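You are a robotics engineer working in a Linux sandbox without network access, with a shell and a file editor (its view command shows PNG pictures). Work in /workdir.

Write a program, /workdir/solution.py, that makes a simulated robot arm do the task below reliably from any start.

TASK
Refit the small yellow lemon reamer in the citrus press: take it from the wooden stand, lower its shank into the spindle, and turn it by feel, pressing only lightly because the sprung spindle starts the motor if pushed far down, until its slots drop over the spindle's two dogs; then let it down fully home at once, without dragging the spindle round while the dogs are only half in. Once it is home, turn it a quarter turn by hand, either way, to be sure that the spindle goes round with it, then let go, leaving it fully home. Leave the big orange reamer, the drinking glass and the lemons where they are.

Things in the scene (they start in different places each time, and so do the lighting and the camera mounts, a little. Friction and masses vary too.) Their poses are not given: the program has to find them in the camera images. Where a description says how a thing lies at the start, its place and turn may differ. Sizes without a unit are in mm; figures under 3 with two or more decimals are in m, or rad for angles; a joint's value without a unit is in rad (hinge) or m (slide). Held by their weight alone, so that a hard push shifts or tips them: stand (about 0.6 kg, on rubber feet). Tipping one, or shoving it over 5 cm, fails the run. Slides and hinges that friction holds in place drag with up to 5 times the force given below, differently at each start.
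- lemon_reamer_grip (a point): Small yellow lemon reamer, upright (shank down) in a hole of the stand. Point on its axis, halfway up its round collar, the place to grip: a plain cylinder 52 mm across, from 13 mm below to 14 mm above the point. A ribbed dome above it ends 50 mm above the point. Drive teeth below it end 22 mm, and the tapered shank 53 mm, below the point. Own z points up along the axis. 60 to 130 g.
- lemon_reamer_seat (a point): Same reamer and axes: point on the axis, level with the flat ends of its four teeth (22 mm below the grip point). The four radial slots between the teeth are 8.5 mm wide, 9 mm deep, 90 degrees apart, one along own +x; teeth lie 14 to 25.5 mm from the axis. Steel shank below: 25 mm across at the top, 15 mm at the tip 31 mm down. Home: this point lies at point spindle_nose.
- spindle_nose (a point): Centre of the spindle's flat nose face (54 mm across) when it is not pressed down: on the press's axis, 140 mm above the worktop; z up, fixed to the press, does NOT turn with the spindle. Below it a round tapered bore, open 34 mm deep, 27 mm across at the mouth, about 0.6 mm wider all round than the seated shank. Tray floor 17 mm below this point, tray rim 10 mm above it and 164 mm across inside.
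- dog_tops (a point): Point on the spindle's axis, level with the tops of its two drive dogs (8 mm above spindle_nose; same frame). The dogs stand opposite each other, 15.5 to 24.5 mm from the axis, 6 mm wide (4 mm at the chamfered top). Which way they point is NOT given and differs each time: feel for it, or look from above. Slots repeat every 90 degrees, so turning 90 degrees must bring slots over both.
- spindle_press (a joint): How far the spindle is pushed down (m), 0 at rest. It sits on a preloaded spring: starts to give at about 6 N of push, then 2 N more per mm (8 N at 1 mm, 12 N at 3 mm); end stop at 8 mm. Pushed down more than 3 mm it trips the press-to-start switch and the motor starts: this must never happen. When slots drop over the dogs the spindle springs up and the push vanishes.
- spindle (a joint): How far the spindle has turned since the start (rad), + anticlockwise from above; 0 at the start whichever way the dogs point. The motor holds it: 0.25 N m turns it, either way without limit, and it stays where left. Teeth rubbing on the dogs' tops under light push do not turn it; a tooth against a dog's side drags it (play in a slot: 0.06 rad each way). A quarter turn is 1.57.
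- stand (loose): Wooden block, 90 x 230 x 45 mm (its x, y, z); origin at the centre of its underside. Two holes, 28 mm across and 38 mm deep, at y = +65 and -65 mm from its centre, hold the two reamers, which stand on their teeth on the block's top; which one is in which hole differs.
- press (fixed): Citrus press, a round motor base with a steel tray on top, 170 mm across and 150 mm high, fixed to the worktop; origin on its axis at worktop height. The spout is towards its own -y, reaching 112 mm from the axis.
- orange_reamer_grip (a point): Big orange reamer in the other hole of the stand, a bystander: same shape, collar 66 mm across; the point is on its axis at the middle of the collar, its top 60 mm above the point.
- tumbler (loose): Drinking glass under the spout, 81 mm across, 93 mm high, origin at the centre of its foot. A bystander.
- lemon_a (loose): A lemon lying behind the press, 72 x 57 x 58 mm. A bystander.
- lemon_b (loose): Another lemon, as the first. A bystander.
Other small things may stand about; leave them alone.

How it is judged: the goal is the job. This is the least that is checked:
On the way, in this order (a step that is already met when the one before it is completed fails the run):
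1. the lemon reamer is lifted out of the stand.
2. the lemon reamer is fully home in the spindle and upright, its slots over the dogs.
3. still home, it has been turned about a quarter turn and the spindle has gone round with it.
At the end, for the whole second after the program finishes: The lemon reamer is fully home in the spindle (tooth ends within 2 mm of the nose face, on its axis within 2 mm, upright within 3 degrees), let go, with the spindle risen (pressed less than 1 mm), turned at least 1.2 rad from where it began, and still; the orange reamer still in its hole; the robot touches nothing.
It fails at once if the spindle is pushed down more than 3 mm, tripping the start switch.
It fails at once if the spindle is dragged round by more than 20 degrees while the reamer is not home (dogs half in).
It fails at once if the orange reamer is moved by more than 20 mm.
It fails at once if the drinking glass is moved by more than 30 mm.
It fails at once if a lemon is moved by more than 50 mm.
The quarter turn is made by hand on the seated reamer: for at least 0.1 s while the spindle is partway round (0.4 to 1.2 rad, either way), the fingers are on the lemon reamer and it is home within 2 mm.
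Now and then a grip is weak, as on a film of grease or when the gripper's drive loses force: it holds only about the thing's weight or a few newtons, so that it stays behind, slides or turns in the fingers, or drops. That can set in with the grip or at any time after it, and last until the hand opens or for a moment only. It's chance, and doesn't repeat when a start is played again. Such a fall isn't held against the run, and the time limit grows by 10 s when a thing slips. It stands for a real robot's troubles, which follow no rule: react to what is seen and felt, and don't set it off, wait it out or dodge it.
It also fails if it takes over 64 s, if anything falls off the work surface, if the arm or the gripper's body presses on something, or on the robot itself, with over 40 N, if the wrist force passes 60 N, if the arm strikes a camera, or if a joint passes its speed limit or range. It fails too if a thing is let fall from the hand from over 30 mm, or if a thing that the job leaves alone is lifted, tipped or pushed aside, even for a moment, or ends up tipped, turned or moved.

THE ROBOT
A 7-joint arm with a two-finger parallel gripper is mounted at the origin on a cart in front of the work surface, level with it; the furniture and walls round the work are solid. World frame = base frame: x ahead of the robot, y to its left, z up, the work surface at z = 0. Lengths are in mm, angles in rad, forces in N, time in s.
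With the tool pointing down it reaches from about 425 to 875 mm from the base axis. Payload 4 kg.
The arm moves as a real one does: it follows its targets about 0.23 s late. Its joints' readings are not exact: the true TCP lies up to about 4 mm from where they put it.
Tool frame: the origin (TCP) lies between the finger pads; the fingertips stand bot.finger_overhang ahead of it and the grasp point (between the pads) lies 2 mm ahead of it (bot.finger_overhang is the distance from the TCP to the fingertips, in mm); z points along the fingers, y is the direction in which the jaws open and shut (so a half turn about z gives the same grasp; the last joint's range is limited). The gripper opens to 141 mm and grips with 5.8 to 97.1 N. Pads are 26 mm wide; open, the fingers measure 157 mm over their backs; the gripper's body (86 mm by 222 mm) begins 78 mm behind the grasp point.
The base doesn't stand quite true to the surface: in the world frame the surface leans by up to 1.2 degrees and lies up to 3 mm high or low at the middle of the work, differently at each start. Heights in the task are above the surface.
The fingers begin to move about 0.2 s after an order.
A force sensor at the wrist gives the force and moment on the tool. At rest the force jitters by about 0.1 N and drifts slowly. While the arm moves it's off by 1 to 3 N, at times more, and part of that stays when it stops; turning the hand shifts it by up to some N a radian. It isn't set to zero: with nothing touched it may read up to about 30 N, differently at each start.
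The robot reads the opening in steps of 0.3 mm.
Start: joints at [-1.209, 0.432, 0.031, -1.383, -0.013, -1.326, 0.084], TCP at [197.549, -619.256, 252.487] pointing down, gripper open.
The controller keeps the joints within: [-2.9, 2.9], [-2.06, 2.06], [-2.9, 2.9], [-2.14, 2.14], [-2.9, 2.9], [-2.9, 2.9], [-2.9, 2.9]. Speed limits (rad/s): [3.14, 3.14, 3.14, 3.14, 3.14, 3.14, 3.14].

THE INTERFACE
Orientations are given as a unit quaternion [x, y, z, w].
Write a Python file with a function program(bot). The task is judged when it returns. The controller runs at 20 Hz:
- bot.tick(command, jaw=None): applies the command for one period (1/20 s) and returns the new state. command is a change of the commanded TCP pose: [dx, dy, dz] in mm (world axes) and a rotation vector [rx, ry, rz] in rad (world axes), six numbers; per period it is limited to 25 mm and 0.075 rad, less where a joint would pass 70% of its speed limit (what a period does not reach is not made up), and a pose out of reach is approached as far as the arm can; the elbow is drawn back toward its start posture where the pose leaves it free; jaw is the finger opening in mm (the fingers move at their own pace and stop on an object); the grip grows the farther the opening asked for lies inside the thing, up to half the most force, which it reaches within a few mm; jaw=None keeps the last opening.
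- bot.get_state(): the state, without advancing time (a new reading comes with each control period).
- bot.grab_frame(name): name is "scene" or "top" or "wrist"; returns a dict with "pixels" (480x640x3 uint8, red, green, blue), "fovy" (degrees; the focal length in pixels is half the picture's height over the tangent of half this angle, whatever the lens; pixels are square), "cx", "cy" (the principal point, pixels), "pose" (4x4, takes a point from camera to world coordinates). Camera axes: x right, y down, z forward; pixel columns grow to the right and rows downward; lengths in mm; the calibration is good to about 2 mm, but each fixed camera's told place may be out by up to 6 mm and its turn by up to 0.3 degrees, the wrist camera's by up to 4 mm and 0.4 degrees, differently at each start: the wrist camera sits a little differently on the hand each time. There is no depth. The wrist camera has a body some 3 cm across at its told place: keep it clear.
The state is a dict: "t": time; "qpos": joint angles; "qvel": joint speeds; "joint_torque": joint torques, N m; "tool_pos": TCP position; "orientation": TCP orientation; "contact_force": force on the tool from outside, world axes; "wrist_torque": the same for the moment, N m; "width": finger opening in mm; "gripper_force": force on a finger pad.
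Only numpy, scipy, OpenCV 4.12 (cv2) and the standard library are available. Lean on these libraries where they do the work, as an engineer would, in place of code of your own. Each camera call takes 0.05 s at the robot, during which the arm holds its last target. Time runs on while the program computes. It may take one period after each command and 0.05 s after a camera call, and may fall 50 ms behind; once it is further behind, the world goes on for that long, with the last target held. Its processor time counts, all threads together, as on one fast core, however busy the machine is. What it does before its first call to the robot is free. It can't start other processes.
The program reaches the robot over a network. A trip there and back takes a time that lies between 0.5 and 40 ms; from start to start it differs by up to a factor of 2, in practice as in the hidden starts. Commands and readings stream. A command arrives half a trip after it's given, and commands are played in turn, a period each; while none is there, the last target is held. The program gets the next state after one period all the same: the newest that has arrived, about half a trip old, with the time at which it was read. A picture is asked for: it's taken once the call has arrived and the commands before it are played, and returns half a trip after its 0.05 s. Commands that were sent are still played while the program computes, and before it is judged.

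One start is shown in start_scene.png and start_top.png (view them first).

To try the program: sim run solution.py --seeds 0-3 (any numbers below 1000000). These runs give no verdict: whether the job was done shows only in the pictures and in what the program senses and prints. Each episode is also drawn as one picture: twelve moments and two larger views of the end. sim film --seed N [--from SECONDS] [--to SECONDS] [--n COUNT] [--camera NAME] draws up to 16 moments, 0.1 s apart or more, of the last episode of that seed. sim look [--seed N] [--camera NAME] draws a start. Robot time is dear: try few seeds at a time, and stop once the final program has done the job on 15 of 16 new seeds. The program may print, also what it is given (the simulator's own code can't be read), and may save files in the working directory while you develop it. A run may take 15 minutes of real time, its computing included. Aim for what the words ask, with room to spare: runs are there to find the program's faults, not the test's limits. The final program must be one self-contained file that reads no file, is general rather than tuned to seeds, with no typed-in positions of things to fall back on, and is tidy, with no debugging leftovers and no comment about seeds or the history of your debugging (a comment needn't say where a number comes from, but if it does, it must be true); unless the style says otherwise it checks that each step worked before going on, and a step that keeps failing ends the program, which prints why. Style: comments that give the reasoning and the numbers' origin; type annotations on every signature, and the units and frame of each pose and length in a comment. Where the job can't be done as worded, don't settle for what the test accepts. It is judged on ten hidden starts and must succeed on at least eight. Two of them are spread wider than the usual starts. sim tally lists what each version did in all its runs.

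View /workdir/start_scene.png

View /workdir/start_top.png

```bash
cd /workdir; ls -la; sim --help; sim run --help; sim film --help; sim look --help; nproc; python3 -V
```

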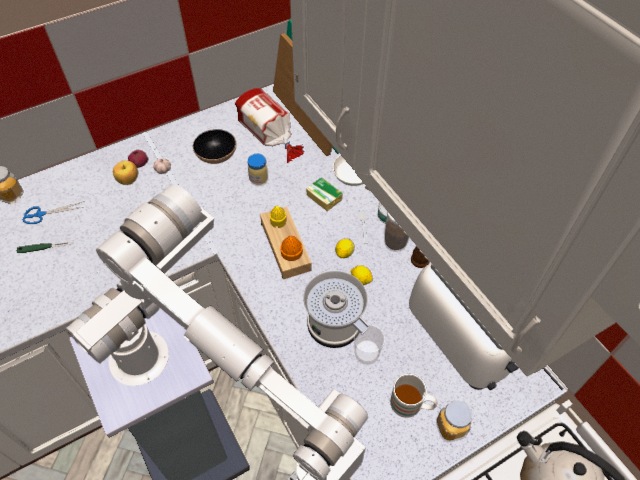

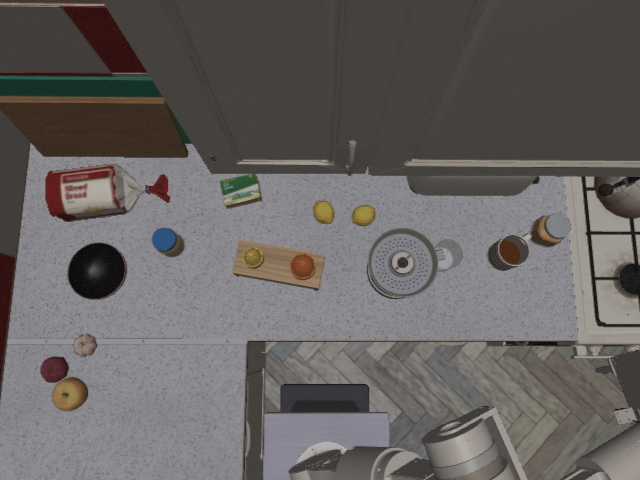

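```text
total 968
drwxr-xr-x  3 agent agent   4096 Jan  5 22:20 .
drwxr-xr-x 23 root  root    4096 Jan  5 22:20 ..
drwxr-xr-x  2 agent agent   4096 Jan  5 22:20 pics
-rw-r--r--  1 agent agent 532853 Jan  1  1970 start_scene.png
-rw-r--r--  1 agent agent 441471 Jan  1  1970 start_top.png
usage: sim [-h] {run,look,film,tally} ...

positional arguments:
  {run,look,film,tally}

options:
  -h, --help            show this help message and exit
usage: sim run [-h] [--seeds SEEDS] [--film] program

positional arguments:
  program

options:
  -h, --help     show this help message and exit
  --seeds SEEDS
  --film
usage: sim film [-h] [--seed SEED] [--from START] [--to STOP] [--n N]
                [--camera CAMERA]

options:
  -h, --help       show this help message and exit
  --seed SEED
  --from START
  --to STOP
  --n N
  --camera CAMERA
usage: sim look [-h] [--seed SEED] [--camera CAMERA]

options:
  -h, --help       show this help message and exit
  --seed SEED
  --camera CAMERA
4
Python 3.13.15
```

```bash
cd /workdir; for s in 1 2 3; do sim look --seed $s --camera top; done; sim look --seed 1 --camera wrist;  sim look --seed 1; ls -la pics; sim tally
```

```text
picture: /workdir/pics/look_1.png
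picture: /workdir/pics/look_2.png
picture: /workdir/pics/look_3.png
picture: /workdir/pics/look_4.png
picture: /workdir/pics/look_5.png
total 2292
drwxr-xr-x 2 agent agent   4096 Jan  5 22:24 .
drwxr-xr-x 3 agent agent   4096 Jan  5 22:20 ..
-rw-r--r-- 1 agent agent 440496 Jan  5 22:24 look_1.png
-rw-r--r-- 1 agent agent 450117 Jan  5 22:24 look_2.png
-rw-r--r-- 1 agent agent 442080 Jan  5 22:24 look_3.png
-rw-r--r-- 1 agent agent 463463 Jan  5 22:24 look_4.png
-rw-r--r-- 1 agent agent 534547 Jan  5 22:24 look_5.png
no runs yet
```

```bash
cd /workdir; python3 -c "
import cv2,numpy as np
i=[cv2.imread(f'pics/look_{k}.png') for k in range(1,5)]
print([a.shape for a in i])
cv2.imwrite('m.png',np.vstack([np.hstack(i[:2]),np.hstack(i[2:])]))"
```

View /workdir/m.png

```text
[(480, 640, 3), (480, 640, 3), (480, 640, 3), (480, 640, 3)]
```

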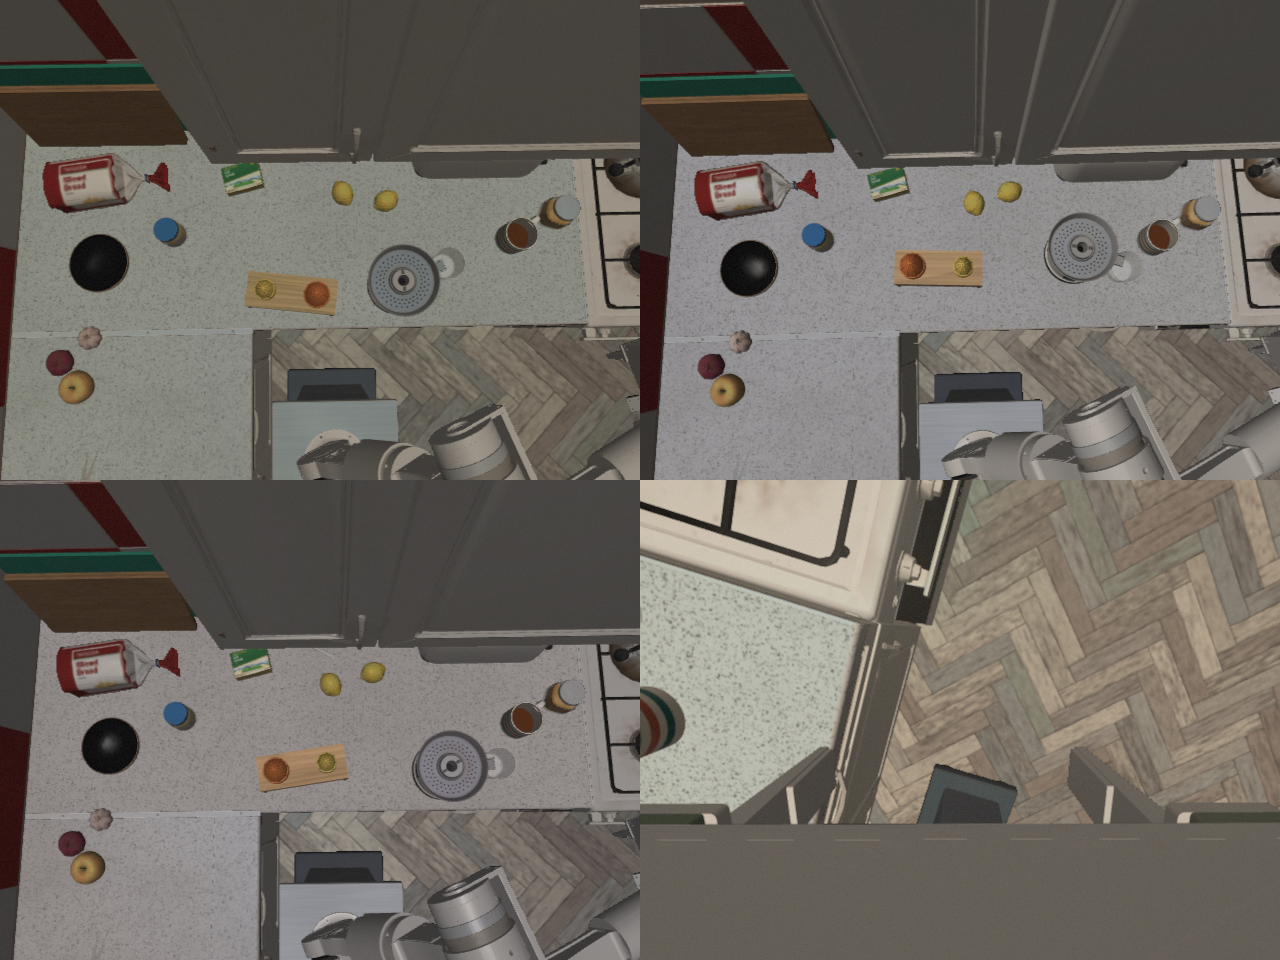

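```bash
cd /workdir; mkdir -p d; cat > e0.py <<'E'
import numpy as np, pickle, time
def program(bot):
    np.set_printoptions(precision=4,suppress=True)
    s=bot.get_state(); print(s, bot.finger_overhang, [a for a in dir(bot) if not a.startswith('_')])
    fr={}
    for n in ('scene','top','wrist'):
        f=bot.grab_frame(n); fr[n]=f; print(n,{k:v for k,v in f.items() if k!='pixels'})
    pickle.dump((s,fr),open('d/e0.pkl','wb'))
    for i in range(5):
        s=bot.tick([0]*6); print(s['t'],s['tool_pos'],s['contact_force'],s['wrist_torque'])
E
sim run e0.py --seeds 0
```

```text
seed 0: ran (1.82 s)
  peaks (forces smoothed over 0.04 s; joint_speed as a share of its limit): {'wrist_N': 0.26, 'joint_speed': 0.0}
  printed:
    {'t': 0.0, 'qpos': array([-1.2061,  0.4374,  0.0341, -1.3834, -0.0134, -1.327 ,  0.0857]), 'qvel': array([-0.0001, -0.0007, -0.0001,  0.0005,  0.0005,  0.0019, -0.0001]), 'joint_torque': array([ -0.1776, -33.5059,  -2.0225,  18.9045,  -1.6012,  -0.0541,
             0.0212]), 'tool_pos': array([ 201.1443, -617.9393,  249.1269]), 'orientation': array([ 0.8087, -0.5882, -0.0022, -0.0022]), 'contact_force': array([  5.4867,  10.6638, -17.8695]), 'wrist_torque': array([ 0.3543, -0.0167,  0.0964]), 'gripper_force': 0.0, 'width': 140.535} 14.0 ['IKError', 'finger_overhang', 'get_state', 'grab_frame', 'tick']
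    scene {'fovy': 43.87534262747388, 'cx': 314.2807888096872, 'cy': 239.72925585657597, 'pose': array([[   0.8639,   -0.4224,    0.2744,   67.2428],
           [  -0.503 ,   -0.6944,    0.5146, -885.7953],
           [  -0.0268,   -0.5826,   -0.8123, 1513.6709],
           [   0.    ,    0.    ,    0.    ,    1.    ]])}
    top {'fovy': 48.56801728926759, 'cx': 329.7946096573785, 'cy': 242.357587067906, 'pose': array([[   0.0026,   -0.9835,    0.1808,  332.0923],
           [  -1.    ,   -0.001 ,    0.0091,   15.8268],
           [  -0.0087,   -0.1808,   -0.9835, 1406.2115],
           [   0.    ,    0.    ,    0.    ,    1.    ]])}
    wrist {'fovy': 69.10606574992914, 'cx': 317.012323804501, 'cy': 238.0617356745501, 'pose': array([[  -0.9512,   -0.2985,   -0.0777,  224.3912],
           [  -0.3085,    0.9195,    0.2435, -696.1215],
           [  -0.0012,    0.2556,   -0.9668,  430.4822],
           [   0.    ,    0.    ,    0.    ,    1.    ]])}
    0.2917 [ 201.3837 -617.9164  249.1716] [  5.8113  10.3372 -18.0039] [ 0.3778 -0.0287  0.0992]
    0.3417 [ 201.3188 -617.9335  249.1671] [  5.304   10.583  -17.7219] [ 0.3615 -0.0147  0.0987]
    0.3917 [ 201.3908 -617.9141  249.1708] [  5.6247  10.6556 -17.8243] [ 0.3578 -0.031   0.0917]
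    0.4417 [ 201.3382 -617.9271  249.1693] [  5.1863  10.552  -17.7863] [ 0.3518 -0.0118  0.097 ]
    0.4917 [ 201.3554 -617.9244  249.1717] [  5.458   10.7143 -17.9613] [ 0.3589 -0.029   0.1016]
seed 0 drawn, picture: /workdir/pics/film_1_0.png
1 run
```

```bash
cd /workdir; python3 -c "
import cv2,numpy as np,pickle
s,fr=pickle.load(open('d/e0.pkl','rb'))
a=cv2.resize(fr['scene']['pixels'][...,::-1],None,fx=2,fy=2,interpolation=cv2.INTER_CUBIC)
b=cv2.resize(fr['top']['pixels'][...,::-1],None,fx=2,fy=2,interpolation=cv2.INTER_CUBIC)
cv2.imwrite('a.png',a);cv2.imwrite('b.png',b)"
```

View /workdir/a.png

View /workdir/b.png

View /workdir/pics/film_1_0.png

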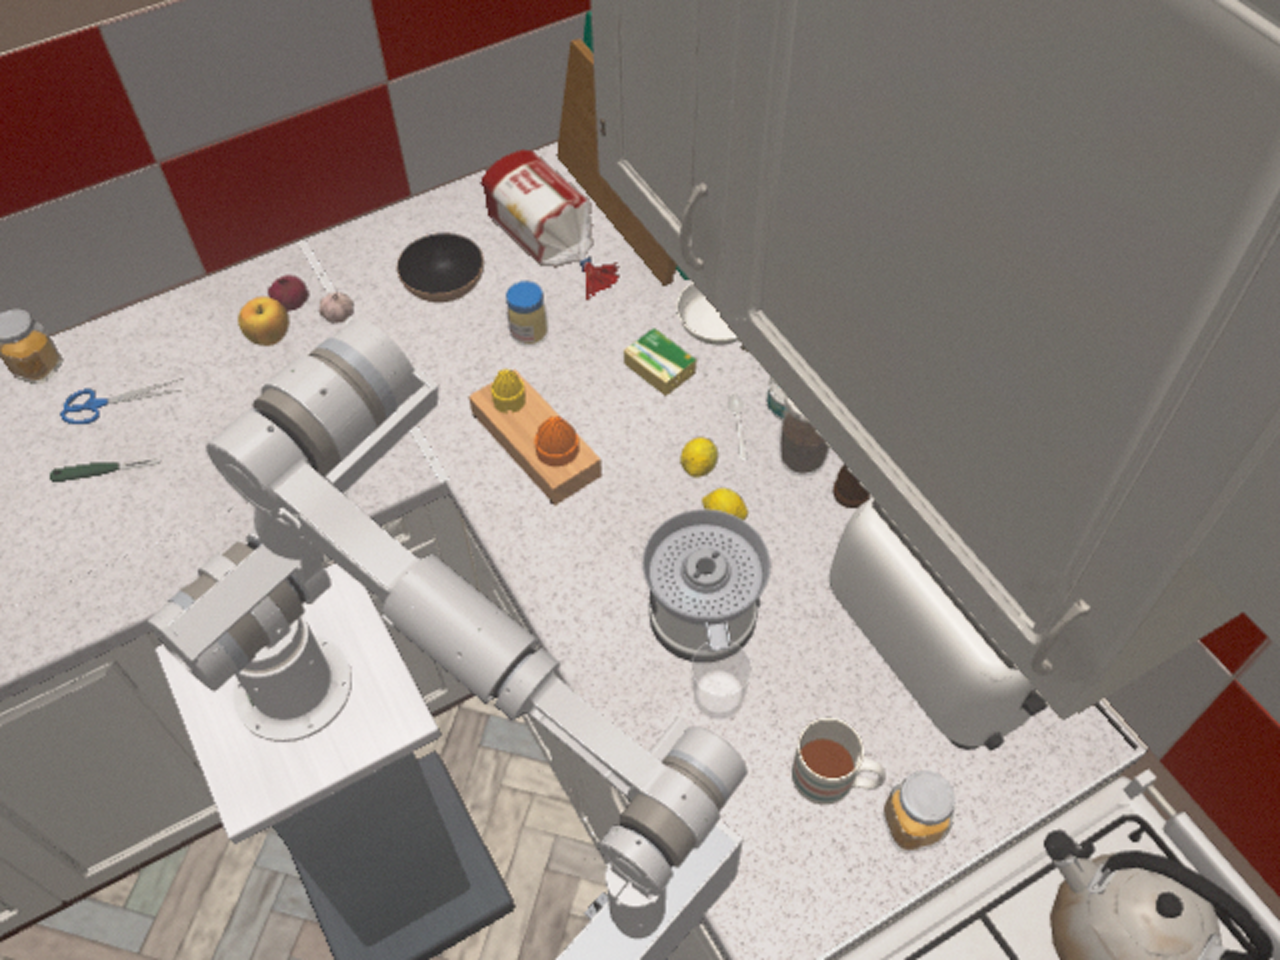

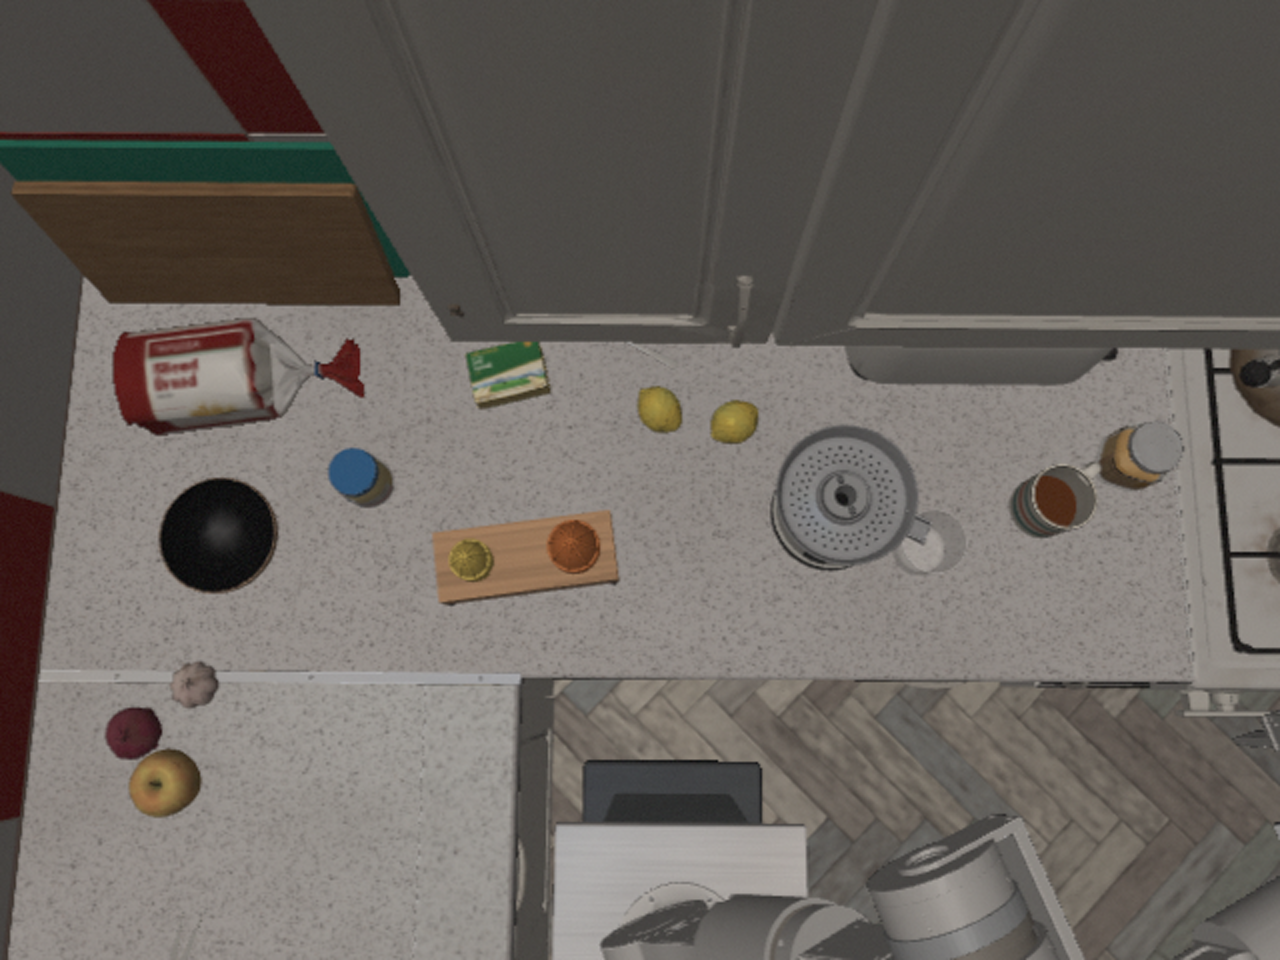

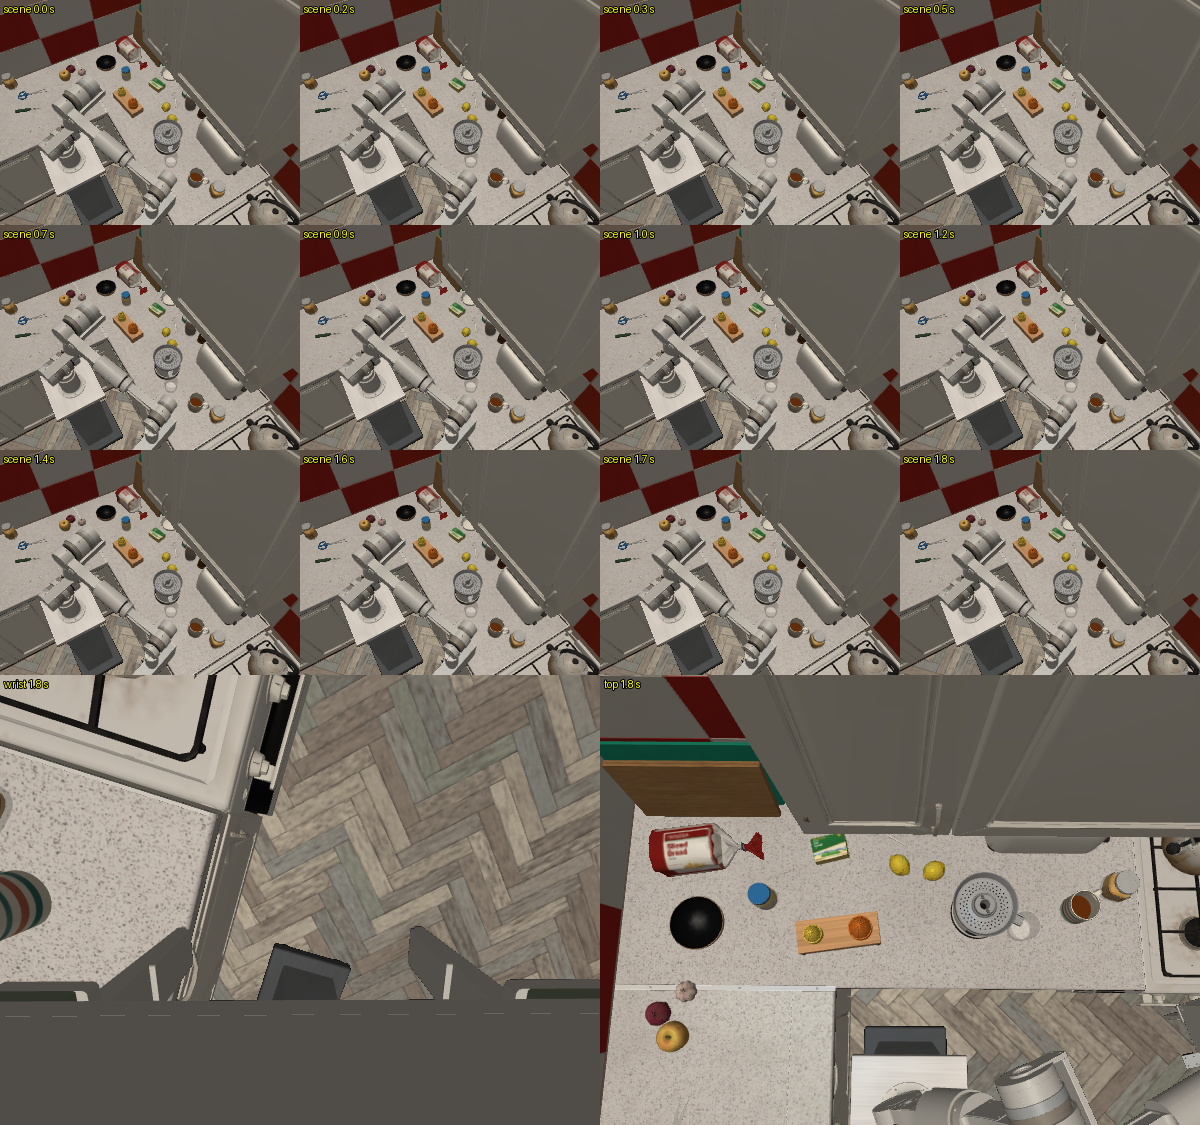

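```bash
cd /workdir; cat > tri.py <<'E'
import numpy as np,pickle
np.set_printoptions(precision=1,suppress=True)
s,fr=pickle.load(open('d/e0.pkl','rb'))
def ray(f,u,v):
    F=240/np.tan(np.radians(f['fovy']/2)); d=f['pose'][:3,:3]@[(u-f['cx'])/F,(v-f['cy'])/F,1]; return f['pose'][:3,3],d/np.linalg.norm(d)
def tri(a,b):
    A=0;B=0;rs=[ray(fr['scene'],a[0]/2,a[1]/2),ray(fr['top'],b[0]/2,b[1]/2)]
    for o,d in rs:
        M=np.eye(3)-np.outer(d,d);A=A+M;B=B+M@o
    p=np.linalg.solve(A,B);return p,[round(np.linalg.norm(np.cross(p-o,d)),1) for o,d in rs]
for n,a,b in [('handle top',(702,187),(745,281)),('handle bot',(697,265),(733,330)),('hinge',(603,127),(457,311)),('panel corner',(622,162),(512,318)),('panel2',(757,312),(860,320)),('door bottom',(742,343),(772,343)),('bore',(705,567),(845,497)),('yellow',(508,388),(470,560)),('orange',(557,438),(574,546)),('lemon',(699,456),(659,409)),('jar',(927,797),(1155,447)),('mug',(829,750),(1062,497)),('blue',(525,296),(353,472))]:
    print(n,*tri(a,b))
E
python3 tri.py
```

```text
handle top [626.  -40.6 646.8] [np.float64(1.4), np.float64(1.4)]
handle bot [625.6 -38.2 529.8] [np.float64(2.9), np.float64(2.9)]
hinge [629.7 191.  571.5] [np.float64(1.2), np.float64(1.2)]
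panel corner [632.4 149.7 545.2] [np.float64(1.6), np.float64(1.6)]
panel2 [ 633.3 -146.   541.4] [np.float64(0.1), np.float64(0.1)]
door bottom [657.4 -84.6 416.3] [np.float64(3.6), np.float64(3.6)]
bore [ 547.8 -195.3  141.5] [np.float64(2.0), np.float64(2.0)]
yellow [476.7 263.5  92.6] [np.float64(1.7), np.float64(1.7)]
orange [494.1 134.2  96.3] [np.float64(1.5), np.float64(1.5)]
lemon [683.   30.   39.3] [np.float64(2.3), np.float64(2.3)]
jar [ 618.3 -590.8  100.6] [np.float64(2.4), np.float64(2.4)]
mug [ 557.1 -476.3   85.6] [np.float64(2.6), np.float64(2.6)]
blue [584.1 409.7 110.5] [np.float64(1.9), np.float64(1.9)]
```

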